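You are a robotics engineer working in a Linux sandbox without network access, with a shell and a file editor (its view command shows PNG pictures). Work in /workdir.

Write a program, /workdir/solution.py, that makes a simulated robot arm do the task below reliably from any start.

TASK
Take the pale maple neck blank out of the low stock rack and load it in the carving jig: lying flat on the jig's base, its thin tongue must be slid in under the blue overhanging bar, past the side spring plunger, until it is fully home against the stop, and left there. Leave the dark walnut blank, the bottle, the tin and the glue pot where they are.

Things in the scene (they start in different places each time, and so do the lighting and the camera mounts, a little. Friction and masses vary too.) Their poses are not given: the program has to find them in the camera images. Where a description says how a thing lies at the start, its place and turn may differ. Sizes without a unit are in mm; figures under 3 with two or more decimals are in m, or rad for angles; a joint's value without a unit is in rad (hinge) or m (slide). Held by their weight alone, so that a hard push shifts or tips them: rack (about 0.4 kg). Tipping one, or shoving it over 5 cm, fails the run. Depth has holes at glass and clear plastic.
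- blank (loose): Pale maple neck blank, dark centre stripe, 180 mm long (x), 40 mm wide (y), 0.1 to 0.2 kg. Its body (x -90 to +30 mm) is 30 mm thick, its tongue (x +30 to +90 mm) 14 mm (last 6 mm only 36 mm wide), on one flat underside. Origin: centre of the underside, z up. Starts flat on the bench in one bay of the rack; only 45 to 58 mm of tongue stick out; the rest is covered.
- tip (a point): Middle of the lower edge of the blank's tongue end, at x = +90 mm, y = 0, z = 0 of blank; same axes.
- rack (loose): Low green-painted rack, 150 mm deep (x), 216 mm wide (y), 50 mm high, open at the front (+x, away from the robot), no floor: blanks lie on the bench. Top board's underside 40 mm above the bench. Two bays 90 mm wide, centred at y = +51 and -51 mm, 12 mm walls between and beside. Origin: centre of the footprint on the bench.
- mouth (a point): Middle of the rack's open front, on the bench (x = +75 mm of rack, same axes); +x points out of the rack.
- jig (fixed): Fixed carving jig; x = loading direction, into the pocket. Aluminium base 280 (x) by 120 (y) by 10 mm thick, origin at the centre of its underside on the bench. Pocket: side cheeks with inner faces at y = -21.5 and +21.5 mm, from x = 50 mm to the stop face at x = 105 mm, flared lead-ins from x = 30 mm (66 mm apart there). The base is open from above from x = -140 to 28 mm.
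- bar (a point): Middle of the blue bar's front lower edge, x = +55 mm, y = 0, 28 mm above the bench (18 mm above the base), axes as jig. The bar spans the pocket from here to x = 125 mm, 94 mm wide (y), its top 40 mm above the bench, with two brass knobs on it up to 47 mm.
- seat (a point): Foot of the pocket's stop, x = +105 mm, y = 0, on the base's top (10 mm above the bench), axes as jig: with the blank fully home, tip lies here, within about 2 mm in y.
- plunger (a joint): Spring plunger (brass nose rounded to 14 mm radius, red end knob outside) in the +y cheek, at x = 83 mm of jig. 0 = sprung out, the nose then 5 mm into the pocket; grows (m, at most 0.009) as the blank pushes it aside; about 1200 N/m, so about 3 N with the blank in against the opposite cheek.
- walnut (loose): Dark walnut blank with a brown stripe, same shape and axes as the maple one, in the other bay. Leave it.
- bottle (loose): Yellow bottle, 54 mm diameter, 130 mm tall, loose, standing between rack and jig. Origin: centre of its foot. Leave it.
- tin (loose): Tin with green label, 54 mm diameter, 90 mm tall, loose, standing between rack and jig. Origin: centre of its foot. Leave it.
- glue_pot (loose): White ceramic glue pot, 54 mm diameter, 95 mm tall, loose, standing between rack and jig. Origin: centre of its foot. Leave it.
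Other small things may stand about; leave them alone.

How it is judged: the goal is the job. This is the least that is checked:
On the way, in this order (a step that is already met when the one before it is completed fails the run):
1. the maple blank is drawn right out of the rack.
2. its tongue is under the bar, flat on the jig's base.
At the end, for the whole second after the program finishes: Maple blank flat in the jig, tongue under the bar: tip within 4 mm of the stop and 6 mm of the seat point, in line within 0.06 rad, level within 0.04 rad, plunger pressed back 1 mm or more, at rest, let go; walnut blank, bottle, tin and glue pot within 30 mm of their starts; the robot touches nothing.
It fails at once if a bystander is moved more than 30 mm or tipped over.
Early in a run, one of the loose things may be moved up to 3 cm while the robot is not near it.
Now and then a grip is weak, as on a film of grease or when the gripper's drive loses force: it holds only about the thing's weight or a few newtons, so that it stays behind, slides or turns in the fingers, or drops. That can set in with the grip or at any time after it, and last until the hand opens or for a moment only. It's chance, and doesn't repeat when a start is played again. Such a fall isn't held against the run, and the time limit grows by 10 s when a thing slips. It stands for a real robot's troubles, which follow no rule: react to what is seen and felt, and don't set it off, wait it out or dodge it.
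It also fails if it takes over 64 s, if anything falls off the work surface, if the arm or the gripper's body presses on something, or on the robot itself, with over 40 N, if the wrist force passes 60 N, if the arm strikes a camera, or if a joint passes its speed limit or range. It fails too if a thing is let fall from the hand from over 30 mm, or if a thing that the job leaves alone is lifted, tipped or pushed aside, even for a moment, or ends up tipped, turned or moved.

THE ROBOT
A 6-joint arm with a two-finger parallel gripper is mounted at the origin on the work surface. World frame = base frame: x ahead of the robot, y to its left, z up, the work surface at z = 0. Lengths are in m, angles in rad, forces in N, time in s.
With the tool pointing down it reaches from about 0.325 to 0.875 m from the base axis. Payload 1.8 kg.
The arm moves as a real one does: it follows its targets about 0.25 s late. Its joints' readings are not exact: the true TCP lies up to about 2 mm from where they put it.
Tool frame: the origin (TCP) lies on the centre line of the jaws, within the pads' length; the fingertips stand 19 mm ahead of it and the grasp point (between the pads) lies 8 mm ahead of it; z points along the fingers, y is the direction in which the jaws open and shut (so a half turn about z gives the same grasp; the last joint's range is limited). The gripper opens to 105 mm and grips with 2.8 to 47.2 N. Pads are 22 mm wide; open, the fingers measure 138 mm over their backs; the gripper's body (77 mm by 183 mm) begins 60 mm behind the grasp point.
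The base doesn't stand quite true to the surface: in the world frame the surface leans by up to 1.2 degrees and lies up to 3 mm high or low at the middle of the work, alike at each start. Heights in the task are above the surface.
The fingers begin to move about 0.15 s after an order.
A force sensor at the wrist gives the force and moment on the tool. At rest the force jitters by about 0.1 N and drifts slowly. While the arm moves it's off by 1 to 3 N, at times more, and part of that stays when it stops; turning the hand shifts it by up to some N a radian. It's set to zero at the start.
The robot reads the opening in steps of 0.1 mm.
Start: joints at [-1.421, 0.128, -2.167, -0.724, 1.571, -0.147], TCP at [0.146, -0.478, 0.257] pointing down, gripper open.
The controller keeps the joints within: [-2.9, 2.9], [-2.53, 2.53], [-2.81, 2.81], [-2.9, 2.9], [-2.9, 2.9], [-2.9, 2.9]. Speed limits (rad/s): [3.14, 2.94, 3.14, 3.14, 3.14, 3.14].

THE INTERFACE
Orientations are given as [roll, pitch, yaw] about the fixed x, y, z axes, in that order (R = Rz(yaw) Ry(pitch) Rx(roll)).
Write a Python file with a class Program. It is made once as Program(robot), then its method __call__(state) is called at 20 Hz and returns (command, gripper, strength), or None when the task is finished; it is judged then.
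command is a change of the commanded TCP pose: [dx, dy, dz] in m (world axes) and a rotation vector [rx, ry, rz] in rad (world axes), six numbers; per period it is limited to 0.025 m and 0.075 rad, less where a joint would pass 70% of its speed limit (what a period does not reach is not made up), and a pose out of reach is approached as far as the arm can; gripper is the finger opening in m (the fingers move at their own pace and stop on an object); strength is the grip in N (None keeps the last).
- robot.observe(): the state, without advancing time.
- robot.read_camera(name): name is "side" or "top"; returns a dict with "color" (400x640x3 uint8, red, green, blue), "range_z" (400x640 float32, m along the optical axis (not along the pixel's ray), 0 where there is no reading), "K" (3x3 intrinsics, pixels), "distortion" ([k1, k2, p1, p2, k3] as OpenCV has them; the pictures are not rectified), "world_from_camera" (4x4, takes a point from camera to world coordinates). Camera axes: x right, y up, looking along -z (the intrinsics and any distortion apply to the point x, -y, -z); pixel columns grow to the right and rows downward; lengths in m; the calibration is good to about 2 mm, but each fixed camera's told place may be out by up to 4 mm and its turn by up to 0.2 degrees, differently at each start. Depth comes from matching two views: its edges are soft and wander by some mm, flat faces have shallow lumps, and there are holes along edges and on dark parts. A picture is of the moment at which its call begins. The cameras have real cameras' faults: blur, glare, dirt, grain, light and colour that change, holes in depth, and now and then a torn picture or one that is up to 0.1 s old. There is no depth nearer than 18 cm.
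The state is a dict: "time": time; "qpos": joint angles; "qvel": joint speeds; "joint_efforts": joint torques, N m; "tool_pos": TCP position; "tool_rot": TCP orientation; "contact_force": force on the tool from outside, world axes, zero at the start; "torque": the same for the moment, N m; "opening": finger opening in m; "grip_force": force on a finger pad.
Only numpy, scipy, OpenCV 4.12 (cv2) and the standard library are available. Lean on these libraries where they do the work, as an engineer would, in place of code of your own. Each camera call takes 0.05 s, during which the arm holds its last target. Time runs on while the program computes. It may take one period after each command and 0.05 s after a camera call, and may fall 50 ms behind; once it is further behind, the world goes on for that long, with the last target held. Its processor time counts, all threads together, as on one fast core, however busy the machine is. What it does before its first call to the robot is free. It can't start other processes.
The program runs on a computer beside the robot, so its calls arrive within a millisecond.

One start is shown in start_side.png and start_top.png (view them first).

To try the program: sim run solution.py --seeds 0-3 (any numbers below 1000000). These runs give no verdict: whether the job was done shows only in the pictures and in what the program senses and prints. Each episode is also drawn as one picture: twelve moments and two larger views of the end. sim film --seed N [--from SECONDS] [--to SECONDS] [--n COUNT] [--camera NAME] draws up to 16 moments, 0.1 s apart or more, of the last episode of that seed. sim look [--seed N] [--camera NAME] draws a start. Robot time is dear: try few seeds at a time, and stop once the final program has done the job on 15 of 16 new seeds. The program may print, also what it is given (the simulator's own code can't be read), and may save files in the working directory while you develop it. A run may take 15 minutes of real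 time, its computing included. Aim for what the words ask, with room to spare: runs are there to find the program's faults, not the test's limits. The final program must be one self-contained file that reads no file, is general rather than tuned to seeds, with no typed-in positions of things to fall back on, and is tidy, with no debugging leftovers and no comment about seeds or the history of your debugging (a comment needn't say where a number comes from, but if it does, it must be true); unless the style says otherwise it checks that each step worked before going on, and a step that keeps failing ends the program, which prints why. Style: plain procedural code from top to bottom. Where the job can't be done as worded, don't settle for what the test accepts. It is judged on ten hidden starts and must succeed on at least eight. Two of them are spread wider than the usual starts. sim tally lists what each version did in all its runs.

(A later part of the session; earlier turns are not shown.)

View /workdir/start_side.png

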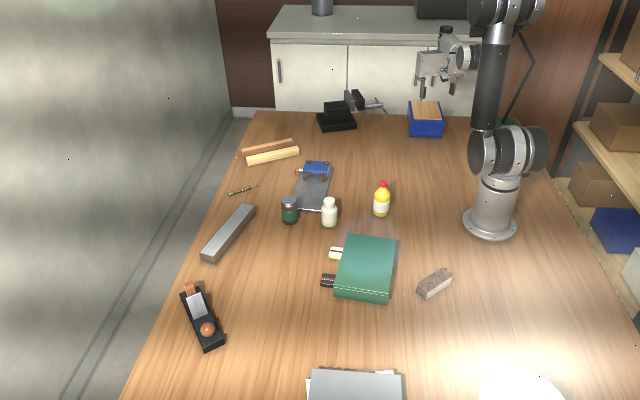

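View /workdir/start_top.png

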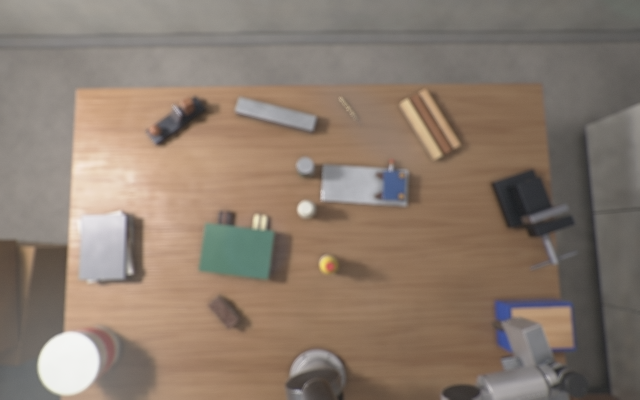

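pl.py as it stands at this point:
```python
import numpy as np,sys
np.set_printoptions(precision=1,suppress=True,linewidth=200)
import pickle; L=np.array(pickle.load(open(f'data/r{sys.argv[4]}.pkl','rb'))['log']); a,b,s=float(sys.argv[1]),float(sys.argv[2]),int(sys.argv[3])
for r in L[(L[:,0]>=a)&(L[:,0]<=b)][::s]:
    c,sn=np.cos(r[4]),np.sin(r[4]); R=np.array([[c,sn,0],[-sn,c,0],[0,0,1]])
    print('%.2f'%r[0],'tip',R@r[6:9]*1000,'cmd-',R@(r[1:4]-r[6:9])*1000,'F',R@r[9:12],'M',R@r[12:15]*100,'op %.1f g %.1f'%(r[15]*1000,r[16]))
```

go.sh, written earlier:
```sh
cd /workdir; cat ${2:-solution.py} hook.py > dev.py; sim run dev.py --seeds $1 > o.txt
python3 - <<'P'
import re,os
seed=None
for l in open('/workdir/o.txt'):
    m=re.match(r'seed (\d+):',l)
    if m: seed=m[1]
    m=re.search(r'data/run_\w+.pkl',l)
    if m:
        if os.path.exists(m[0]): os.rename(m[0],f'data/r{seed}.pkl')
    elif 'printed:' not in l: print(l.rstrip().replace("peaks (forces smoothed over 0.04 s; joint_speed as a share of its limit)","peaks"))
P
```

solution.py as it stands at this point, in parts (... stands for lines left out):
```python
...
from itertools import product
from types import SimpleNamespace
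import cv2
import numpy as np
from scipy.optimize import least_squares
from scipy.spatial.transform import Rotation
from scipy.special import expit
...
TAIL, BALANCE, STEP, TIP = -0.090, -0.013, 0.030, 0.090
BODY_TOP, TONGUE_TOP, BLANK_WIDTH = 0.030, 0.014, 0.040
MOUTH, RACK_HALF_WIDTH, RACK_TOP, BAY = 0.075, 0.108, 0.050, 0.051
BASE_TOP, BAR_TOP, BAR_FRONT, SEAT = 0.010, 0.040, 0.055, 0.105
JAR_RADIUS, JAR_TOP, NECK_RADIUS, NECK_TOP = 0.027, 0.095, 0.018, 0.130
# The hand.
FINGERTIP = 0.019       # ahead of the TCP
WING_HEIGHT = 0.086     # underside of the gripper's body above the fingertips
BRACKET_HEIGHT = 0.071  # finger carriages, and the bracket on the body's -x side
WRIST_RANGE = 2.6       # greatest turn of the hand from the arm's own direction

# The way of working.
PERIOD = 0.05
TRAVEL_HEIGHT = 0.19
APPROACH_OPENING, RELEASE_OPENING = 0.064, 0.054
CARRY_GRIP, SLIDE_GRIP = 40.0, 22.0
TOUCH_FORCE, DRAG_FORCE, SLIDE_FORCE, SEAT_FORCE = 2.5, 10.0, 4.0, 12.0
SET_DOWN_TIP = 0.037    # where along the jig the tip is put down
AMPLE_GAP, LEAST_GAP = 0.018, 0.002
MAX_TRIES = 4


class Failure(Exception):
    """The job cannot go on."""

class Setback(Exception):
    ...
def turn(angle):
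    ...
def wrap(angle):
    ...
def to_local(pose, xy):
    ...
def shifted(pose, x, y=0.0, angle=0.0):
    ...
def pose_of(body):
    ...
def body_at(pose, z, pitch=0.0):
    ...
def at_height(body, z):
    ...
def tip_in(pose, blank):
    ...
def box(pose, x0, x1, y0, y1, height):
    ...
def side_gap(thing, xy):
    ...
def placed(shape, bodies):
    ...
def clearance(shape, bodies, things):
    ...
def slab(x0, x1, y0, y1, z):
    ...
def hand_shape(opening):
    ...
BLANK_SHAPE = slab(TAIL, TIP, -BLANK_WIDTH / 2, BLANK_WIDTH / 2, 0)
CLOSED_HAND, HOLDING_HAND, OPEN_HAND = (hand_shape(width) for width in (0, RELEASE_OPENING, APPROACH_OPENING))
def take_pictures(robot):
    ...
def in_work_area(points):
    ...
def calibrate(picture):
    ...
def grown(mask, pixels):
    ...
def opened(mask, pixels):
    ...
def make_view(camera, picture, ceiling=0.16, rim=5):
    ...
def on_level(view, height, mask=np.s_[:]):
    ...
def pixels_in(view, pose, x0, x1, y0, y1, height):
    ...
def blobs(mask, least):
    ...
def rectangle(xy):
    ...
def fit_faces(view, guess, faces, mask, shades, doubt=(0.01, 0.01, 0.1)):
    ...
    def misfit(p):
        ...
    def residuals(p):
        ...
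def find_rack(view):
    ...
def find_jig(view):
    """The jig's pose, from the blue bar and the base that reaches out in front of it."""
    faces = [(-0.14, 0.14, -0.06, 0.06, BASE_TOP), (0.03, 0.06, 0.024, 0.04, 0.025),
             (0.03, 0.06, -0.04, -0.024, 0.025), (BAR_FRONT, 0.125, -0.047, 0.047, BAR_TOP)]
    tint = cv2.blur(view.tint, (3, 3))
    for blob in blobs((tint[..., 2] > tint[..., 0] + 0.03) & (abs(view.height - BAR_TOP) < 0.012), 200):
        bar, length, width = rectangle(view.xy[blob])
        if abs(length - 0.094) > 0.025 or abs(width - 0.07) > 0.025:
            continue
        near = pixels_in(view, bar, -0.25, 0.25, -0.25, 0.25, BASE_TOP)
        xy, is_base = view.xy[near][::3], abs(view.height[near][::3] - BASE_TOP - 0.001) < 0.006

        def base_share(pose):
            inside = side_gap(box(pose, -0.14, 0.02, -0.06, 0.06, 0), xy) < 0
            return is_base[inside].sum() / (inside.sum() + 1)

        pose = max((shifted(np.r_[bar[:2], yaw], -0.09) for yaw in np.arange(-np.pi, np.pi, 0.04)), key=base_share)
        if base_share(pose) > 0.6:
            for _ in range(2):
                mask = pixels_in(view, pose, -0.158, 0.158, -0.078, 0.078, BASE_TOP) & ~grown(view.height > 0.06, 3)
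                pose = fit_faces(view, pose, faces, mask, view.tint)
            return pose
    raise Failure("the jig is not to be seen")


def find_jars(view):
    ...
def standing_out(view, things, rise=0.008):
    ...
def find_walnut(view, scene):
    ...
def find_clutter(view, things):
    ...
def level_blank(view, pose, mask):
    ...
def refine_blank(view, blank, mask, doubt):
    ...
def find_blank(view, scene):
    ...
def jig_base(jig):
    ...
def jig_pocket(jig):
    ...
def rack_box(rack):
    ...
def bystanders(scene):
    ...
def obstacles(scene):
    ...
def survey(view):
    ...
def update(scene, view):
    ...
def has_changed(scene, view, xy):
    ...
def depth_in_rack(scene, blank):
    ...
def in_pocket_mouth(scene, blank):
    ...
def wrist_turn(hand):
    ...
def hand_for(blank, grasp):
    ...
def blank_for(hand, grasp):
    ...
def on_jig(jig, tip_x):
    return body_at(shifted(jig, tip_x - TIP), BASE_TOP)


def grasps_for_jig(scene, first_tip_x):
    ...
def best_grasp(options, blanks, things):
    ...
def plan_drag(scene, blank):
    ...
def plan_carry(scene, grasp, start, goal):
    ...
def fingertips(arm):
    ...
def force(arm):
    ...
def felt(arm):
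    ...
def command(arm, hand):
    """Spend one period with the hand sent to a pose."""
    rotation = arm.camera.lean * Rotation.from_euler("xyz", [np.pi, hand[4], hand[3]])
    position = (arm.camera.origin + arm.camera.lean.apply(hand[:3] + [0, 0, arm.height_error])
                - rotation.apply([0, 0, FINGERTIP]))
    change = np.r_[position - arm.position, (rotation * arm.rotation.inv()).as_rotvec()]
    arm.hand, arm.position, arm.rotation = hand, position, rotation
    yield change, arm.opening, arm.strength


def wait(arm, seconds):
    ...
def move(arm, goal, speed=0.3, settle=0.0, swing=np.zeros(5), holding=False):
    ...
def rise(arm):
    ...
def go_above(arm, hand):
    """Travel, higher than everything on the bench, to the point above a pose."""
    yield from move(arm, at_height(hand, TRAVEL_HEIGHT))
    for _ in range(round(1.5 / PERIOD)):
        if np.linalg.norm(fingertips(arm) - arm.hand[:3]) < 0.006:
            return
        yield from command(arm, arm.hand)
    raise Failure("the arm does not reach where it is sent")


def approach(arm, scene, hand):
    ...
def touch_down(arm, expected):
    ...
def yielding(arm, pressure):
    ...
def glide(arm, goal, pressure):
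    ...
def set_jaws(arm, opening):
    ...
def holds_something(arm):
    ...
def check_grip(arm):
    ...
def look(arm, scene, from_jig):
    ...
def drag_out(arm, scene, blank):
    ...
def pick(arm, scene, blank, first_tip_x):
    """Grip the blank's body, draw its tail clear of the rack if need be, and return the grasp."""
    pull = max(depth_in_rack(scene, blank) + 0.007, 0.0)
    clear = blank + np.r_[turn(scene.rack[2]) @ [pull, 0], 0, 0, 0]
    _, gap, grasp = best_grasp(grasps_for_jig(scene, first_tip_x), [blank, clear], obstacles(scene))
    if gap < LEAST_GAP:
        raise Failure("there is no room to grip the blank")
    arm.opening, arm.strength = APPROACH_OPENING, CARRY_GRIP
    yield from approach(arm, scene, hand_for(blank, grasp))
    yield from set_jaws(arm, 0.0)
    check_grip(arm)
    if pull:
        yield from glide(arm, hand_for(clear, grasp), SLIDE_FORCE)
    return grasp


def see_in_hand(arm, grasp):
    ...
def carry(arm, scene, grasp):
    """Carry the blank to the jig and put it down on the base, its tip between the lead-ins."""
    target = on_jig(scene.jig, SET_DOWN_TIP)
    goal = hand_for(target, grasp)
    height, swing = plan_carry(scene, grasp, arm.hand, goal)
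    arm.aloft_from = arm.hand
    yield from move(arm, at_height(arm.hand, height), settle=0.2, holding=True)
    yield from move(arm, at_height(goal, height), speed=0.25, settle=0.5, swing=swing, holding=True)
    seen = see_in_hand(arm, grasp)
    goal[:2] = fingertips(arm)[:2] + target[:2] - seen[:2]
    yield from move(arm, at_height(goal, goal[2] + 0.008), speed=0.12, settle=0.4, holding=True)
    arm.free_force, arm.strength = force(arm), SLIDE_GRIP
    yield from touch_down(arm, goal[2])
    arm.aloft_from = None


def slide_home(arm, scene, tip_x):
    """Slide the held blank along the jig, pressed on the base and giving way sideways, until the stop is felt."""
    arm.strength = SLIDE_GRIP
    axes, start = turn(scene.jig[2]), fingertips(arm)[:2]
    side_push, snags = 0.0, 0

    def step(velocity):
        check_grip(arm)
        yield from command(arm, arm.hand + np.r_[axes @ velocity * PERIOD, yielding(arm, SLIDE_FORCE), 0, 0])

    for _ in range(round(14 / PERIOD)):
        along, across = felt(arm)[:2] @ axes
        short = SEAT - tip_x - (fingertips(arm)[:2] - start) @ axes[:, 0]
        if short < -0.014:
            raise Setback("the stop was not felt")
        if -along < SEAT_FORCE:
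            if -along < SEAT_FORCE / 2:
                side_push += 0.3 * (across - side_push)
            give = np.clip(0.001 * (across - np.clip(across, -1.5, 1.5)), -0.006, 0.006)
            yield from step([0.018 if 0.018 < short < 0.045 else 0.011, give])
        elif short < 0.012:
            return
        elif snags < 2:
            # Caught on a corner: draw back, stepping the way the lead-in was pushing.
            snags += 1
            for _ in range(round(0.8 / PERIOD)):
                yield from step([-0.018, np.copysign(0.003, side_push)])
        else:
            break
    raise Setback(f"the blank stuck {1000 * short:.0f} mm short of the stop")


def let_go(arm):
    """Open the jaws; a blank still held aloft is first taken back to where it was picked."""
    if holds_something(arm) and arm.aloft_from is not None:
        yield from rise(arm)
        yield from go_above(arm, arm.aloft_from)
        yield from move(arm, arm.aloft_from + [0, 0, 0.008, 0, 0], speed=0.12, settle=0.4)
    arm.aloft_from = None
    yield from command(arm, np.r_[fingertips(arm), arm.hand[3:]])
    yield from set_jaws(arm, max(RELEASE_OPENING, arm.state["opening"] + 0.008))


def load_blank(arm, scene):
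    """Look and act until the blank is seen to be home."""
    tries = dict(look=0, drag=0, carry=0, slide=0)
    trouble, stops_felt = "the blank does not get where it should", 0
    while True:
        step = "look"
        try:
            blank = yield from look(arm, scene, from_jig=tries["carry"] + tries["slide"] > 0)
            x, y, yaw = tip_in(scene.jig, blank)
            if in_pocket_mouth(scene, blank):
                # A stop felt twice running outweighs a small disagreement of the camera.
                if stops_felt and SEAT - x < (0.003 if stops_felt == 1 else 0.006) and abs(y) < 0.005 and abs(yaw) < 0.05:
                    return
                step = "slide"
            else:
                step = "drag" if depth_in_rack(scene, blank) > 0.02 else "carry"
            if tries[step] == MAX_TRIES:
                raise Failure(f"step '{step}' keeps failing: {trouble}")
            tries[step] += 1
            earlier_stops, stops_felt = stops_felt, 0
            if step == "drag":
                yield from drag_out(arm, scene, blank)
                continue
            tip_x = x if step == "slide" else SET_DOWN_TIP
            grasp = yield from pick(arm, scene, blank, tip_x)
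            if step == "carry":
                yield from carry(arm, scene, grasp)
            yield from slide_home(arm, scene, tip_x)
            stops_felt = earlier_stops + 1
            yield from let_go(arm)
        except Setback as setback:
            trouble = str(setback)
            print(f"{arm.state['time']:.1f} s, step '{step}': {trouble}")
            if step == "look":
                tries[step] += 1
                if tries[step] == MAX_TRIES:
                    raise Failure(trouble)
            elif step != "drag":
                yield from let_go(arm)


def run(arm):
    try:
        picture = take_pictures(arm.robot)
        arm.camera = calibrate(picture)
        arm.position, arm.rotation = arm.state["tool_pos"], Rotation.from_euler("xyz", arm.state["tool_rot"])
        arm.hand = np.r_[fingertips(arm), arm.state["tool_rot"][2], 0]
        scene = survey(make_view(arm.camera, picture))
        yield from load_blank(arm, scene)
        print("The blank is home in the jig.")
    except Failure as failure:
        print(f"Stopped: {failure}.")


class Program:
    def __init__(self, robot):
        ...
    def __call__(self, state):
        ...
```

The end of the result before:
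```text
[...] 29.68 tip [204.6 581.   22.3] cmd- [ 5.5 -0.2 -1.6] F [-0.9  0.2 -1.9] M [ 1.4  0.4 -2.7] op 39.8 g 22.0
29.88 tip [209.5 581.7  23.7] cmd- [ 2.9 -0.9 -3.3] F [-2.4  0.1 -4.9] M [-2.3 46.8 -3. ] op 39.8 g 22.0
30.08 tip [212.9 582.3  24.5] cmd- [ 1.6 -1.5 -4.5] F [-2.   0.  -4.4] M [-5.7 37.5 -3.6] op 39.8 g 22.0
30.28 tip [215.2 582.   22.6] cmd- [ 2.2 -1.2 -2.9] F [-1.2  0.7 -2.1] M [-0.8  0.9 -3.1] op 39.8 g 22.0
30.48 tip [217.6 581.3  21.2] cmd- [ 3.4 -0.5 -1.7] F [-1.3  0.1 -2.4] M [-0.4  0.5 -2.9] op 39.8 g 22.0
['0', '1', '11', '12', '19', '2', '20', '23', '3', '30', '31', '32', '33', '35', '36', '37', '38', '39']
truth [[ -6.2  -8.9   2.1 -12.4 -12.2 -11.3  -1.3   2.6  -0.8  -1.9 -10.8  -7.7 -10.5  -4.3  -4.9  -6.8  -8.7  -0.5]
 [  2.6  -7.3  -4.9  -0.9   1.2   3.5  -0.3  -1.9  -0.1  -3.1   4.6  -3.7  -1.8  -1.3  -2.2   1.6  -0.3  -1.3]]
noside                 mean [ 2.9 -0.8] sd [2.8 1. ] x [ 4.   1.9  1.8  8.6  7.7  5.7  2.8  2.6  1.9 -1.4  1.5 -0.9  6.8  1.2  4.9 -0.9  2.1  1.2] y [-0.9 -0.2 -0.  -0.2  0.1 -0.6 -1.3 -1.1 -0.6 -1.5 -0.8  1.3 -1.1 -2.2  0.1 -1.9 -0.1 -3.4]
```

```bash
cd /workdir; python3 - <<'E'
s=open('solution.py').read()
def rep(a,b):
    global s
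    assert s.count(a)==1,(s.count(a),a)
    s=s.replace(a,b)
def between(a,b,new):
    global s
    i=s.index(a); j=s.index(b,i); s=s[:i]+new+s[j:]
rep("CARRY_GRIP, SLIDE_GRIP = 40.0, 22.0","FIRM_GRIP, LIGHT_GRIP = 40.0, 14.0")
s=s.replace("CARRY_GRIP","FIRM_GRIP")
rep("TOUCH_FORCE, DRAG_FORCE, SLIDE_FORCE, SEAT_FORCE = 2.5, 10.0, 4.0, 12.0","TOUCH_FORCE, DRAG_FORCE, SLIDE_FORCE, SEAT_FORCE, SNAG_FORCE = 2.5, 10.0, 4.0, 12.0, 14.0")
rep("AMPLE_GAP, LEAST","SEAT_SIDE = -0.0007     # the plunger holds the blank a little to this side of the pocket\nAMPLE_GAP, LEAST")
rep("tip_x - TIP)","tip_x - TIP, SEAT_SIDE)")
rep("PERIOD = 0.05\n","PERIOD = 0.05\nMAX_STEP, MAX_TURN = 0.024, 0.072  # of the commanded pose, in one period\n")
between("    change = np.r_[position","def wait",'''    step, spin = position - arm.position, (rotation * arm.rotation.inv()).as_rotvec()
    share = 1 / max(1, np.linalg.norm(step) / MAX_STEP, np.linalg.norm(spin) / MAX_TURN)
    arm.hand, arm.position = hand, arm.position + share * step
    arm.rotation = Rotation.from_rotvec(share * spin) * arm.rotation
    yield share * np.r_[step, spin], arm.opening, arm.strength


def adopt_present_pose(arm):
    """Take the pose at which the arm rests for the commanded one."""
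    arm.position, arm.rotation = arm.state["tool_pos"], Rotation.from_euler("xyz", arm.state["tool_rot"])


''')
rep('''        arm.position, arm.rotation = arm.state["tool_pos"], Rotation.from_euler("xyz", arm.state["tool_rot"])
        arm.hand''','''        adopt_present_pose(arm)
        arm.hand''')
rep('''    for _ in range(round(1.5 / PERIOD)):
        if np.linalg.norm(fingertips(arm) - arm.hand[:3]) < 0.006:
            return
        yield from command(arm, arm.hand)
''','''    for _ in range(2):
        for _ in range(round(1.2 / PERIOD)):
            if np.linalg.norm(fingertips(arm) - arm.hand[:3]) < 0.006:
                return
            yield from command(arm, arm.hand)
        adopt_present_pose(arm)
''')
between("def slide_home","def load_blank",'''def slide_home(arm, scene, tip_x):
    """Slide the held blank along the jig, pressed on the base and giving way sideways, until the stop is felt."""
    axes, start, highest = turn(scene.jig[2]), fingertips(arm)[:2], arm.hand[2] + 0.0015
    side_push, snags, backing = 0.0, 0, 0
    for _ in range(round(14 / PERIOD)):
        check_grip(arm)
        along, across = felt(arm)[:2] @ axes
        short = SEAT - tip_x - (fingertips(arm)[:2] - start) @ axes[:, 0]
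        if short < 0.012 and -along > SEAT_FORCE:
            return
        if short < -0.014:
            raise Setback("the stop was not felt")
        if -along > SNAG_FORCE and not backing:
            if snags == 2:
                break
            snags, backing = snags + 1, round(0.8 / PERIOD)
        if backing:
            # Caught on a corner: draw back, stepping the way the lead-in was pushing.
            backing -= 1
            velocity = [-0.018, np.copysign(0.003, side_push)]
        else:
            if -along < SNAG_FORCE / 2:
                side_push += 0.3 * (across - side_push)
            velocity = [0.016 if 0.018 < short < 0.04 else 0.011,
                        np.clip(0.001 * (across - np.clip(across, -1.5, 1.5)), -0.006, 0.006)]
        # Up to the bar, a light grip lets the lead-ins steer the tip, and the hand may not ride up.
        entering = short > 0.04
        arm.strength = LIGHT_GRIP if entering else 1.5 * LIGHT_GRIP
        z = min(arm.hand[2] + yielding(arm, SLIDE_FORCE), highest if entering else np.inf)
        yield from command(arm, np.r_[arm.hand[:2] + axes @ velocity * PERIOD, z, arm.hand[3:]])
    raise Setback(f"the blank stuck {1000 * short:.0f} mm short of the stop")


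def let_go(arm):
    """Take the strain off and open the jaws. A blank still held aloft is first put back where it was picked."""
    if holds_something(arm) and arm.aloft_from is not None:
        if np.linalg.norm(arm.hand[:2] - arm.aloft_from[:2]) > 0.003:
            yield from rise(arm)
            yield from go_above(arm, arm.aloft_from)
        yield from move(arm, arm.aloft_from + [0, 0, 0.006, 0, 0], speed=0.12, settle=0.4)
    elif holds_something(arm):
        yield from command(arm, np.r_[fingertips(arm), arm.hand[3:]])
    arm.aloft_from = None
    if holds_something(arm):
        yield from set_jaws(arm, max(RELEASE_OPENING, arm.state["opening"] + 0.008))


''')
rep("force(arm), SLIDE_GRIP","force(arm), LIGHT_GRIP")
rep('''    yield from set_jaws(arm, 0.0)
    check_grip(arm)
''','''    for _ in range(MAX_TRIES):
        yield from set_jaws(arm, 0.0)
        check_grip(arm)
        if arm.state["grip_force"] > FIRM_GRIP / 2:
            break
        yield from set_jaws(arm, RELEASE_OPENING)
    else:
        raise Setback("the grip stays weak")
''')
rep('''            blank = yield from look(arm, scene, from_jig=tries["carry"] + tries["slide"] > 0)
''','''            blank = yield from look(arm, scene, from_jig)
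''')
rep('''        step = "look"
        try:''','''        # Look from the nearer side, or from the other one if the blank was not made out from there.
        nearer_jig = np.linalg.norm(arm.hand[:2] - scene.jig[:2]) < np.linalg.norm(arm.hand[:2] - scene.rack[:2])
        from_jig = step is not None and nearer_jig != (step == "look")
        step = "look"
        try:''')
rep('trouble, stops_felt = "the blank does not get where it should", 0','step, trouble, stops_felt = None, "the blank does not get where it should", 0')
open('solution.py','w').write(s)
E
cat > inj.py <<'E'

_c0=command; _I=dict(t0=None,done=False,n=0)
def command(arm,hand):
    if arm.aloft_from is not None and not _I['done']:
        if _I['t0'] is None: _I['t0']=arm.state['time']; _I['at']=1.3+(arm.camera.eye[0]*1e5%1)*3.2
        if arm.state['time']-_I['t0']>_I['at']:
            _I['n']+=1
            if _I['n']==1: print('INJECT drop at',arm.state['time'],fingertips(arm))
            for c,o,f in _c0(arm,hand): yield c,0.046,f
            _I['done']=_I['n']>7
            return
    yield from _c0(arm,hand)
E
cat solution.py inj.py > sinj.py; bash go.sh 40-45 sinj.py | grep -v -e touch, -e drag_out -e 'carry from'
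```

```text
seed 40: ran (40.4 s, 0.25 s of it while the program computed)
  peaks: {'wrist_N': 20.61, 'joint_speed': 0.58}
    3.57 look: rack-tip [0.1281 0.0577 0.0328] jig-tip [-0.5717 -0.1844  1.6182] z,pitch [0. 0.] in rack 0.1268
    13.70 look: rack-tip [ 0.2732  0.0621 -0.012 ] jig-tip [-0.5781 -0.0395  1.5742] z,pitch [0. 0.] in rack -0.0182
    18.20 pick from 13.7 (-0.013, 0.009, 0.0, 0.0)
    INJECT drop at 21.95 [ 0.5498 -0.2137  0.1239]
    22.35 in hand: seen-expected [-0.0102 -0.0025] 0.000 z 0.118 dz,pitch [0. 0.]
    22.9 s, step 'carry': the blank slipped out of the jaws
    24.90 look: rack-tip [ 0.3076 -0.5613 -1.6692] jig-tip [ 0.0428  0.0082 -0.077 ] z,pitch [0.01 0.  ] in rack -inf
    28.60 pick from 24.9 (-0.013, 0.009, 0.0, 0.0)
    36.35 slide None from 28.6 end x 0.1077 dy -0.0048 Fx mid -18.1 Fy -7.0..6.8 Fz -1.7..12.7
    38.90 look: rack-tip [ 0.2979 -0.6221 -1.6242] jig-tip [ 0.1044 -0.0013 -0.0339] z,pitch [0.01 0.  ] in rack -inf
    The blank is home in the jig.
seed 41: ran (60.94 s, 0.29 s of it while the program computed)
  peaks: {'wrist_N': 27.09, 'joint_speed': 0.58}
    3.52 look: rack-tip [0.1304 0.0543 0.0034] jig-tip [-0.6423  0.2868  1.343 ] z,pitch [0. 0.] in rack 0.1246
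    15.17 look: rack-tip [0.2786 0.0604 0.0024] jig-tip [-0.6161  0.4321  1.3472] z,pitch [0. 0.] in rack -0.0236
    19.77 pick from 15.2 (-0.013, 0.009, 0.0, 0.0)
    INJECT drop at 23.0167 [0.4243 0.0213 0.1279]
    23.8 s, step 'carry': the blank slipped out of the jaws
    25.7 s, step 'look': the maple blank does not lie on its underside
    29.1 s, step 'look': the maple blank does not lie on its underside
    32.62 look: rack-tip [ 0.0131 -0.5361 -1.2408] jig-tip [-0.0952  0.0351  0.095 ] z,pitch [0.0336 0.6074] in rack -inf
    36.37 pick from 32.6 (-0.013, 0.009, 0.0, 0.0)
    38.87 in hand: seen-expected [-0.0213 -0.0052] 0.000 z 0.117 dz,pitch [0. 0.]
    48.97 slide None from 41.1 end x 0.1089 dy -0.0039 Fx mid -15.9 Fy -7.1..6.3 Fz -2.2..15.7
    51.47 look: rack-tip [ 0.0174 -0.7231 -1.3458] jig-tip [ 0.0879 -0.0015 -0.0067] z,pitch [0.01 0.  ] in rack -inf
    55.18 pick from 51.5 (-0.013, 0.009, 0.0, 0.0)
    56.83 slide None from 55.2 end x 0.1043 dy 0.0010 Fx mid -3.0 Fy -4.4..5.4 Fz -2.2..15.4
    59.38 look: rack-tip [ 0.0216 -0.74   -1.3428] jig-tip [ 0.1054 -0.0018 -0.0042] z,pitch [0.01 0.  ] in rack -inf
    The blank is home in the jig.
seed 42: ran (44.21 s, 0.56 s of it while the program computed)
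  peaks: {'wrist_N': 30.49, 'joint_speed': 0.57}
    3.49 look: rack-tip [ 0.1251 -0.0462  0.0278] jig-tip [-0.2834 -0.0434  1.5774] z,pitch [0. 0.] in rack 0.1298
    16.29 look: rack-tip [ 0.2977 -0.0257  0.0563] jig-tip [-0.2997  0.13    1.6052] z,pitch [0. 0.] in rack -0.0430
    20.99 pick from 16.3 (-0.013, 0.016, 0.2, 0.0)
    INJECT drop at 23.9917 [ 0.4791 -0.0951  0.1358]
    24.8 s, step 'carry': the blank slipped out of the jaws
    26.64 look: rack-tip [ 0.1385 -0.3624 -1.4277] jig-tip [ 0.0336 -0.0366  0.1211] z,pitch [0.01 0.  ] in rack -inf
    30.41 pick from 26.6 (-0.013, 0.009, 0.0, 0.0)
    32.06 in hand: seen-expected [-0.0055  0.0003] 0.000 z 0.073 dz,pitch [0. 0.]
    40.11 slide None from 34.2 end x 0.1054 dy -0.0014 Fx mid -6.6 Fy -8.2..3.4 Fz -0.6..17.4
    42.66 look: rack-tip [ 0.1766 -0.4316 -1.5491] jig-tip [ 0.1036  0.0001 -0.0002] z,pitch [0.01 0.  ] in rack -inf
    The blank is home in the jig.
seed 43: ran (5.38 s, 0.63 s of it while the program computed)
  peaks: {'wrist_N': 1.11, 'joint_speed': 0.51}
    3.42 look: rack-tip [ 0.1236 -0.052  -0.0449] jig-tip [-0.3361  0.0016  1.7486] z,pitch [0. 0.] in rack 0.1312
    Stopped: there is no room to draw the blank out.
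seed 44: ran (49.08 s, 0.28 s of it while the program computed)
  peaks: {'wrist_N': 26.42, 'joint_speed': 0.58}
    3.48 look: rack-tip [ 0.1291 -0.0473 -0.0154] jig-tip [-0.3593  0.0788  1.453 ] z,pitch [0. 0.] in rack 0.1259
    14.28 look: rack-tip [ 0.2806 -0.038   0.0017] jig-tip [-0.3516  0.23    1.4654] z,pitch [0. 0.] in rack -0.0256
    18.99 pick from 14.3 (-0.013, 0.009, 0.0, 0.0)
    INJECT drop at 21.9917 [ 0.5275 -0.1153  0.1279]
    22.19 in hand: seen-expected [-0.0044  0.0008] 0.000 z 0.118 dz,pitch [0. 0.]
    22.9 s, step 'carry': the blank slipped out of the jaws
    25.04 look: rack-tip [ 0.0847 -0.4425 -1.2094] jig-tip [ 0.03   -0.0083  0.2537] z,pitch [0.01 0.  ] in rack -inf
    28.82 pick from 25.0 (-0.013, 0.009, 0.0, 0.0)
    29.4 s, step 'carry': the blank slipped out of the jaws
    31.37 look: rack-tip [ 0.0878 -0.4425 -1.2034] jig-tip [ 0.0302 -0.0049  0.2602] z,pitch [0.01 0.  ] in rack -inf
    35.12 pick from 31.4 (-0.013, 0.009, 0.0, 0.0)
    36.67 in hand: seen-expected [0.0005 0.0023] 0.000 z 0.073 dz,pitch [0. 0.]
    45.02 slide None from 38.7 end x 0.1106 dy 0.0003 Fx mid -5.6 Fy -2.9..1.6 Fz -0.2..14.0
    47.58 look: rack-tip [ 0.0988 -0.5172 -1.4712] jig-tip [ 0.1056 -0.0017 -0.0072] z,pitch [0.01 0.  ] in rack -inf
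    The blank is home in the jig.
seed 45: ran (40.93 s, 0.13 s of it while the program computed)
  peaks: {'wrist_N': 26.93, 'joint_speed': 0.57}
    3.43 look: rack-tip [0.1265 0.058  0.0385] jig-tip [-0.5249  0.1935  1.4493] z,pitch [0. 0.] in rack 0.1284
    14.78 look: rack-tip [0.2777 0.0633 0.0077] jig-tip [-0.5069  0.3434  1.4215] z,pitch [0. 0.] in rack -0.0227
    19.43 pick from 14.8 (-0.013, 0.009, 0.0, 0.0)
    INJECT drop at 22.7333 [ 0.5259 -0.1963  0.1312]
    23.33 in hand: seen-expected [-0.0144 -0.0035] 0.000 z 0.119 dz,pitch [0. 0.]
    23.5 s, step 'carry': the blank slipped out of the jaws
    25.33 look: rack-tip [ 0.0278 -0.5289 -1.4207] jig-tip [ 0.0391  0.0021 -0.0096] z,pitch [0.01 0.  ] in rack -inf
    28.98 pick from 25.3 (-0.013, 0.009, 0.0, 0.0)
    36.93 slide None from 29.0 end x 0.1076 dy -0.0052 Fx mid -17.8 Fy -7.4..1.8 Fz -1.9..19.8
    39.43 look: rack-tip [ 0.0352 -0.597  -1.4082] jig-tip [ 0.1076 -0.0007  0.0038] z,pitch [0.01 0.  ] in rack -inf
    The blank is home in the jig.
seed 40 drawn, picture: /workdir/pics/film_61_40.png
seed 41 drawn, picture: /workdir/pics/film_61_41.png
seed 42 drawn, picture: /workdir/pics/film_61_42.png
seed 43 drawn, picture: /workdir/pics/film_61_43.png
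seed 44 drawn, picture: /workdir/pics/film_61_44.png
seed 45 drawn, picture: /workdir/pics/film_61_45.png
6 run
```

View /workdir/pics/film_61_41.png

View /workdir/pics/film_61_43.png

```bash
cd /workdir; cat > t9.py <<'E'
import pickle,sys
from solution import *
np.set_printoptions(precision=3,suppress=True,linewidth=220)
D=pickle.load(open(f'data/r{sys.argv[1]}.pkl','rb')); sc=D['scene']; b=find_blank(sc.view,sc)
lane=shifted(sc.rack,MOUTH,tip_in(sc.rack,b)[1])
for j in sc.jars: print('lane',to_local(lane,j[:2]),'jig',to_local(sc.jig,j[:2]),j[5:])
for c in sc.clutter: print('clutter',to_local(lane,c[:2]),c[2:])
print([(g,round(c,3)) for g,c in grasps_for_jig(sc,SET_DOWN_TIP)])
E
python3 t9.py 43; python3 pl.py 28.5 29.4 1 44; python3 pl.py 29 33 3 45
```

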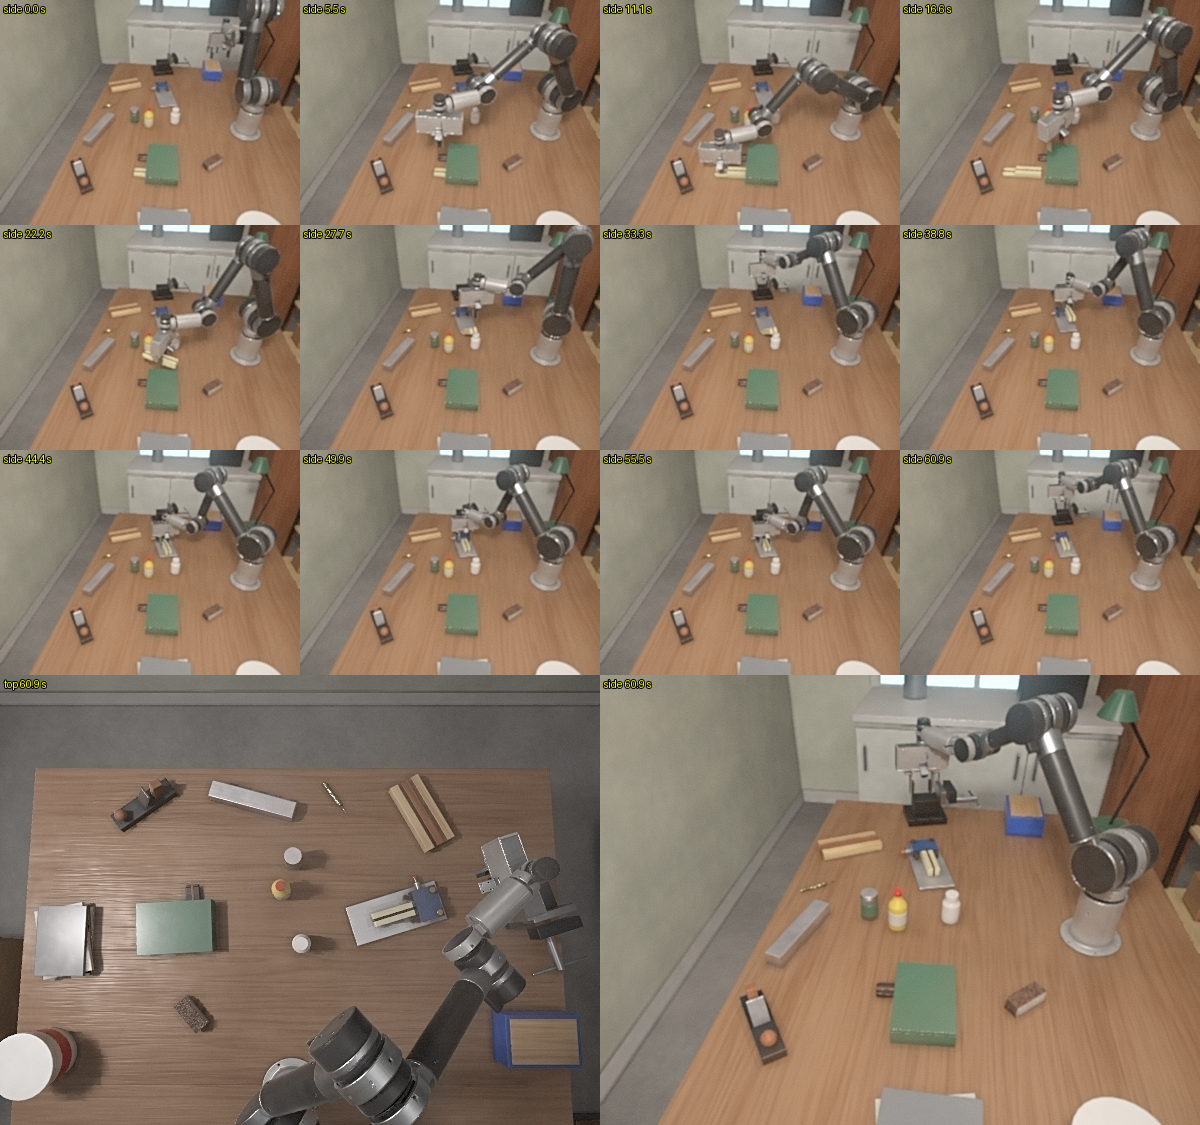

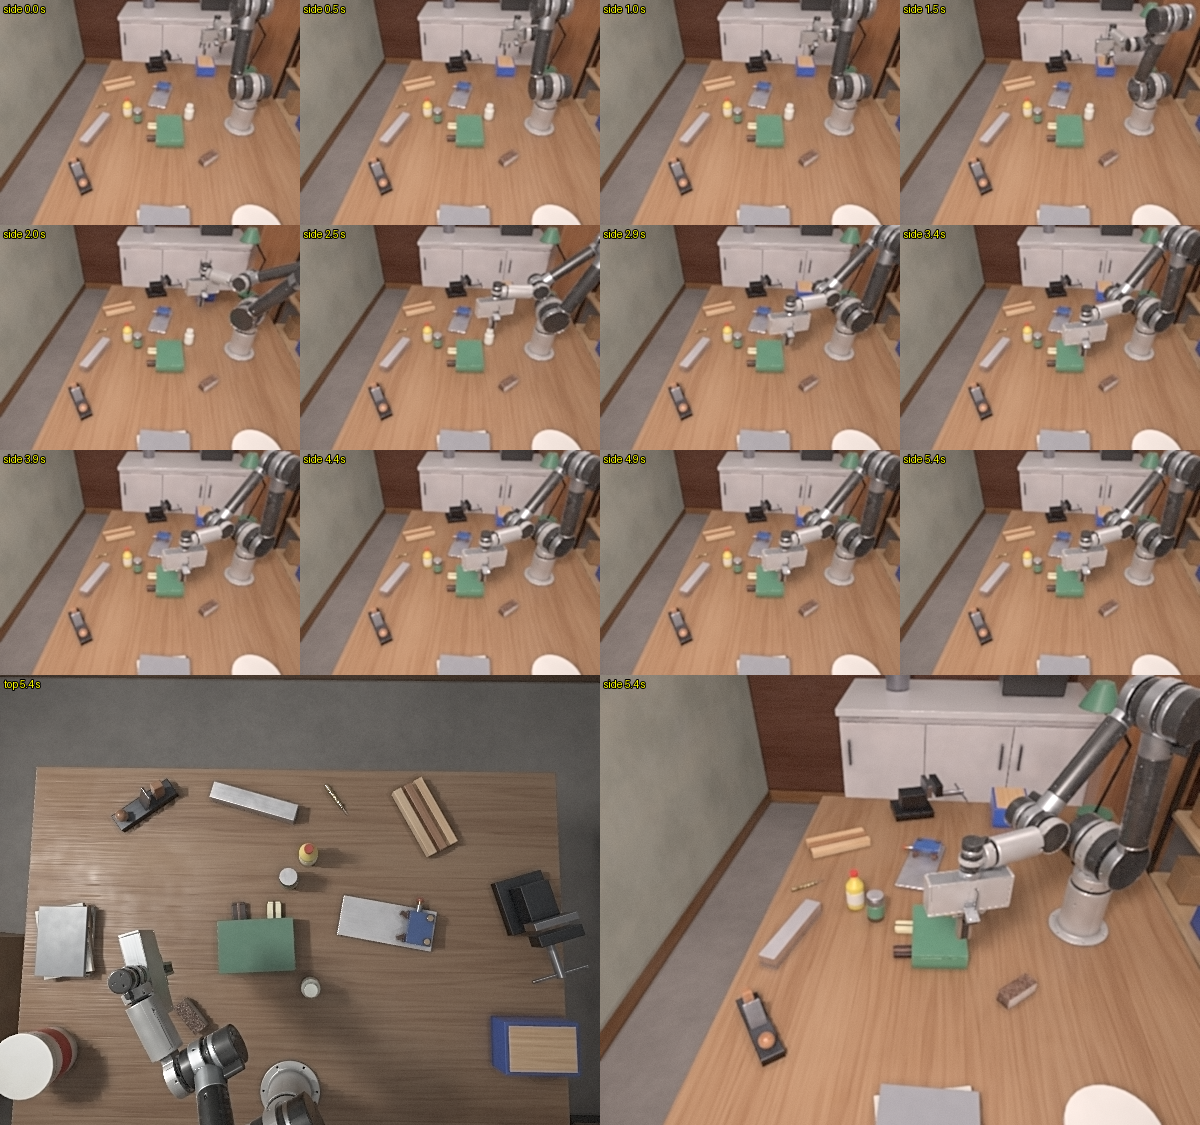

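```text
lane [ 0.176 -0.106] jig [-0.261  0.149] [0.027 0.095]
lane [ 0.176 -0.106] jig [-0.261  0.149] [0.018 0.13 ]
lane [ 0.109 -0.048] jig [-0.303  0.071] [0.027 0.095]
lane [-0.199 -0.094] jig [-0.19  -0.219] [0.027 0.095]
clutter [-0.062 -0.762] [0.329 0.162 0.078 0.    0.139]
clutter [-0.038  0.622] [0.061 0.113 0.091 0.    0.055]
clutter [ 0.283 -0.467] [0.507 0.118 0.058 0.    0.035]
clutter [0.358 0.048] [1.299 0.14  0.036 0.    0.046]
clutter [-0.341 -0.726] [1.552 0.118 0.03  0.    0.091]
clutter [0.348 0.371] [2.163 0.101 0.022 0.    0.072]
clutter [-0.271  0.255] [0.694 0.056 0.029 0.    0.043]
clutter [-0.286  0.662] [1.51  0.065 0.013 0.    0.139]
[((-0.013, 0.009, 0.0, 0.0), 0.018), ((-0.013, 0.009, 0.0, 3.141592653589793), 0.018), ((-0.013, 0.009, 0.2, 0.0), 0.018), ((-0.013, 0.009, 0.2, 3.141592653589793), 0.018), ((-0.013, 0.009, 0.4, 0.0), 0.018), ((-0.013, 0.009, 0.4, 3.141592653589793), 0.018), ((-0.013, 0.016, 0.0, 0.0), 0.018), ((-0.013, 0.016, 0.0, 3.141592653589793), 0.018), ((-0.013, 0.016, 0.2, 0.0), 0.018), ((-0.013, 0.016, 0.2, 3.141592653589793), 0.018), ((-0.013, 0.016, 0.4, 0.0), 0.018), ((-0.013, 0.016, 0.4, 3.141592653589793), 0.018), ((-0.03, 0.009, 0.0, 0.0), 0.018), ((-0.03, 0.009, 0.0, 3.141592653589793), 0.018), ((-0.03, 0.009, 0.2, 0.0), 0.018), ((-0.03, 0.009, 0.2, 3.141592653589793), 0.018), ((-0.03, 0.009, 0.4, 0.0), 0.018), ((-0.03, 0.009, 0.4, 3.141592653589793), 0.018), ((-0.03, 0.016, 0.0, 0.0), 0.018), ((-0.03, 0.016, 0.0, 3.141592653589793), 0.018), ((-0.03, 0.016, 0.2, 0.0), 0.018), ((-0.03, 0.016, 0.2, 3.141592653589793), 0.018), ((-0.03, 0.016, 0.4, 0.0), 0.018), ((-0.03, 0.016, 0.4, 3.141592653589793), 0.018), ((-0.05, 0.009, 0.0, 0.0), 0.018), ((-0.05, 0.009, 0.0, 3.141592653589793), 0.018), ((-0.05, 0.009, 0.2, 0.0), 0.018), ((-0.05, 0.009, 0.2, 3.141592653589793), 0.018), ((-0.05, 0.009, 0.4, 0.0), 0.018), ((-0.05, 0.009, 0.4, 3.141592653589793), 0.018), ((-0.05, 0.016, 0.0, 0.0), 0.018), ((-0.05, 0.016, 0.0,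 3.141592653589793), 0.018), ((-0.05, 0.016, 0.2, 0.0), 0.018), ((-0.05, 0.016, 0.2, 3.141592653589793), 0.018), ((-0.05, 0.016, 0.4, 0.0), 0.018), ((-0.05, 0.016, 0.4, 3.141592653589793), 0.018), ((-0.07, 0.009, 0.0, 0.0), 0.018), ((-0.07, 0.009, 0.0, 3.141592653589793), 0.018), ((-0.07, 0.009, 0.2, 0.0), 0.018), ((-0.07, 0.009, 0.2, 3.141592653589793), 0.018), ((-0.07, 0.009, 0.4, 0.0), 0.018), ((-0.07, 0.009, 0.4, 3.141592653589793), 0.018), ((-0.07, 0.016, 0.0, 0.0), 0.018), ((-0.07, 0.016, 0.0, 3.141592653589793), 0.018), ((-0.07, 0.016, 0.2, 0.0), 0.018), ((-0.07, 0.016, 0.2, 3.141592653589793), 0.018), ((-0.07, 0.016, 0.4, 0.0), 0.018), ((-0.07, 0.016, 0.4, 3.141592653589793), 0.018)]
28.52 tip [328.1 388.3  20.4] cmd- [-0.1  0.6 -1.4] F [ 0.1 -0.1 -0.2] M [-0.3 -0.9  0.1] op 59.9 g 0.0
28.57 tip [328.2 388.4  20.3] cmd- [-0.2  0.5 -1.3] F [ 0.1 -0.4 -0.3] M [-1.2 -0.4 -0.3] op 52.2 g 0.0
28.62 tip [328.3 388.5  20.2] cmd- [-0.3  0.4 -1.2] F [-0.1 -0.3 -0.2] M [-0.7 -0.4 -0.5] op 43.3 g 0.0
28.67 tip [328.3 388.6  20.1] cmd- [-0.3  0.3 -1.1] F [-0.5 -0.6  2. ] M [-8.8 11.2  0.1] op 39.8 g 40.0
28.72 tip [328.4 388.7  20.1] cmd- [-0.4  0.2 -1.1] F [-0.4 -0.6  1.8] M [-11.1   8.   -0.4] op 39.8 g 40.0
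28.77 tip [328.5 388.7  20.2] cmd- [-0.5  0.2 -1.2] F [-0.4 -0.5  1.8] M [-12.8  10.1  -0.4] op 39.8 g 40.0
28.82 tip [328.5 388.8  20.1] cmd- [-0.5  0.1 -1.1] F [-0.5 -0.7  2.3] M [-14.1  11.7  -1.1] op 39.8 g 40.0
28.87 tip [328.5 388.8  20.1] cmd- [-0.5  0.1  0.7] F [-0.1 -0.5  0.9] M [-2.9  2.8 -1.9] op 40.0 g 12.9
28.92 tip [328.5 388.8  20.1] cmd- [-0.5  0.1  5.4] F [-0.  -0.3  0.4] M [ 3.8 -0.7 -2. ] op 40.0 g 7.4
28.97 tip [328.5 388.8  20. ] cmd- [-0.5  0.1 12.3] F [ 0.1 -0.3  0.3] M [ 3.7 -1.9 -0.3] op 40.0 g 7.0
29.02 tip [328.6 388.8  20.1] cmd- [-0.5  0.1 20.8] F [ 0.  -0.2 -0.4] M [ 5.9 -3.2 -0.4] op 40.0 g 6.9
29.07 tip [328.6 388.8  20.7] cmd- [-0.5  0.1 29.3] F [ 0.3  0.6 -1.4] M [ 7.7 -3.9 -0.5] op 40.0 g 6.9
29.12 tip [328.1 388.5  22.7] cmd- [-0.1  0.5 36.5] F [-0.2  0.5 -1.4] M [ 2.  -0.5  0.4] op 40.0 g 6.9
29.17 tip [328.4 388.7  27.6] cmd- [-0.3  0.2 40. ] F [-0.2 -0.8 -1.1] M [-3.2  0.9 -0.2] op 40.0 g 6.9
29.22 tip [329.2 389.6  35. ] cmd- [-1.2 -0.7 39.6] F [ 0.2 -0.9 -0.8] M [-2.6  0.1  0.2] op 39.8 g 6.9
29.27 tip [330.  390.5  43.5] cmd- [-2.  -1.6 35.8] F [ 0.  -0.4 -0.3] M [-0.5 -0.9 -0.1] op 30.5 g 0.0
29.32 tip [330.8 391.3  52.4] cmd- [-2.8 -2.4 28.6] F [-0.1 -0.3 -0. ] M [-0.7 -0.7 -0.7] op 12.5 g 0.0
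29.37 tip [331.2 391.9  60.9] cmd- [-3.2 -3.  20.1] F [-0.5 -0.9  0.9] M [-1.2 -0.3  0.1] op 4.3 g 0.0
29.03 tip [336.4 485.9  19.9] cmd- [ 0.1  0.2 -0.9] F [-0.3 -0.3  0.2] M [ 0.2  1.8 -0.5] op 40.0 g 14.0
29.18 tip [336.5 486.1  19.9] cmd- [ 1.6  0.  -1.1] F [ 0.  -0.2 -0.9] M [-2.5 -0.4 -0.7] op 40.0 g 14.0
29.33 tip [337.2 486.8  19.9] cmd- [ 2.6 -0.6 -1.4] F [-0.  -0.1 -1.4] M [-0.6 -0.9 -0.9] op 40.0 g 14.0
29.48 tip [338.1 487.8  20.1] cmd- [ 3.3 -1.6 -1.8] F [ 0.3  0.  -1.5] M [-0.5 -0.1  0.1] op 40.0 g 14.0
29.63 tip [339.  488.9  20.4] cmd- [ 4.  -2.7 -2.3] F [ 0.1  0.  -1.7] M [-0.5  0.9 -0.9] op 40.0 g 14.0
29.78 tip [340.9 488.5  19.9] cmd- [ 3.8 -2.3 -2.1] F [-0.7  0.3 -0.2] M [-1.8  6.7 -1. ] op 40.0 g 14.0
29.93 tip [343.9 487.7  19.9] cmd- [ 2.5 -1.5 -2.2] F [-0.5  0.5  3.4] M [-7.2 18.5 -1.3] op 40.0 g 14.0
30.08 tip [346.2 487.3  19.9] cmd- [ 1.8 -1.1 -2.1] F [-2.8 -1.5  8.4] M [-46.7  60.2 -15.6] op 40.0 g 13.9
30.23 tip [347.8 487.1  19.8] cmd- [ 1.8 -0.9 -1.8] F [-3.4 -2.5  8.8] M [-61.1  67.2 -21.9] op 40.0 g 14.0
30.38 tip [349.1 486.9  19.7] cmd- [ 2.2 -1.  -1.5] F [-6.4 -5.  11.6] M [-88.1 119.2 -44.7] op 40.0 g 14.0
30.53 tip [349.8 486.8  19.7] cmd- [ 3.2 -1.5 -1.1] F [-13.7  -7.3  18.3] M [-141.   249.2  -33.4] op 40.0 g 14.0
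30.68 tip [350.  486.9  19.6] cmd- [ 1.7 -2.2 -0.3] F [-17.6  -6.1  19.6] M [-120.4  323.1  -25.4] op 40.0 g 14.0
30.83 tip [350.1 486.9  19.6] cmd- [-1.1 -2.7  0.4] F [-16.3  -3.9  17.3] M [-80.1 295.5 -20.1] op 40.0 g 14.0
30.98 tip [350.1 486.8  19.6] cmd- [-3.8 -3.1  0.9] F [-16.2  -3.8  17.4] M [-80.6 296.3 -20. ] op 40.0 g 14.0
31.13 tip [350.1 486.7  19.6] cmd- [-6.4 -3.5  0.9] F [-9.6  0.4 18.3] M [  4.8 173.7 -10. ] op 40.0 g 14.0
31.28 tip [349.6 485.8  19.6] cmd- [-8.7 -3.   0.9] F [ 2.2  1.6 10. ] M [ 26.2 -34.2   0.4] op 40.0 g 14.0
31.43 tip [348.3 484.3  19.6] cmd- [-8.6 -1.9  0.9] F [ 1.9  1.3 10. ] M [ 25.6 -34.1   0.9] op 40.0 g 14.0
31.58 tip [347.2 483.2  19.6] cmd- [-5.9 -0.7  0.9] F [1.8 1.1 9.7] M [ 26.9 -34.1   1.2] op 40.0 g 14.0
31.73 tip [347.1 483.1  19.6] cmd- [-4.1 -0.6  0.9] F [1.7 1.1 9.8] M [ 26.  -32.7   0.4] op 40.0 g 14.0
31.88 tip [347.1 483.1  19.6] cmd- [-2.5 -0.6  0.9] F [1.8 1.1 9.8] M [ 25.3 -32.1   0.1] op 40.0 g 14.0
32.03 tip [347.1 483.1  19.6] cmd- [-0.8 -0.6  0.9] F [1.7 1.  9.8] M [ 25.8 -32.    0.8] op 40.0 g 14.0
32.18 tip [347.1 483.1  19.6] cmd- [ 0.8 -0.5  0.9] F [ 0.8  0.  10.8] M [  8.7 -16.2 -10.4] op 40.0 g 14.0
32.33 tip [347.2 483.2  19.6] cmd- [ 2.4 -0.7  0.9] F [-0.8 -0.7  7.8] M [-10.5  15.8  -3.2] op 40.0 g 14.0
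32.48 tip [348.1 483.4  19.7] cmd- [ 3.1 -0.8  0.8] F [-1.1  0.5  4.3] M [14.9 12.6  1.4] op 40.0 g 14.0
32.63 tip [349.9 482.7  19.7] cmd- [ 3.  -0.1  0.8] F [-0.8  0.3  3.1] M [13.9  9.3  1. ] op 40.0 g 14.0
32.78 tip [351.7 482.1  19.7] cmd- [2.8 0.5 0.7] F [-0.  -0.2  0.8] M [7.6 2.9 0.6] op 40.0 g 14.0
32.93 tip [353.4 481.8  19.9] cmd- [2.8 0.8 0.4] F [-0.   0.1 -1.5] M [ 0.2 -0.7 -0.3] op 40.0 g 14.0
```

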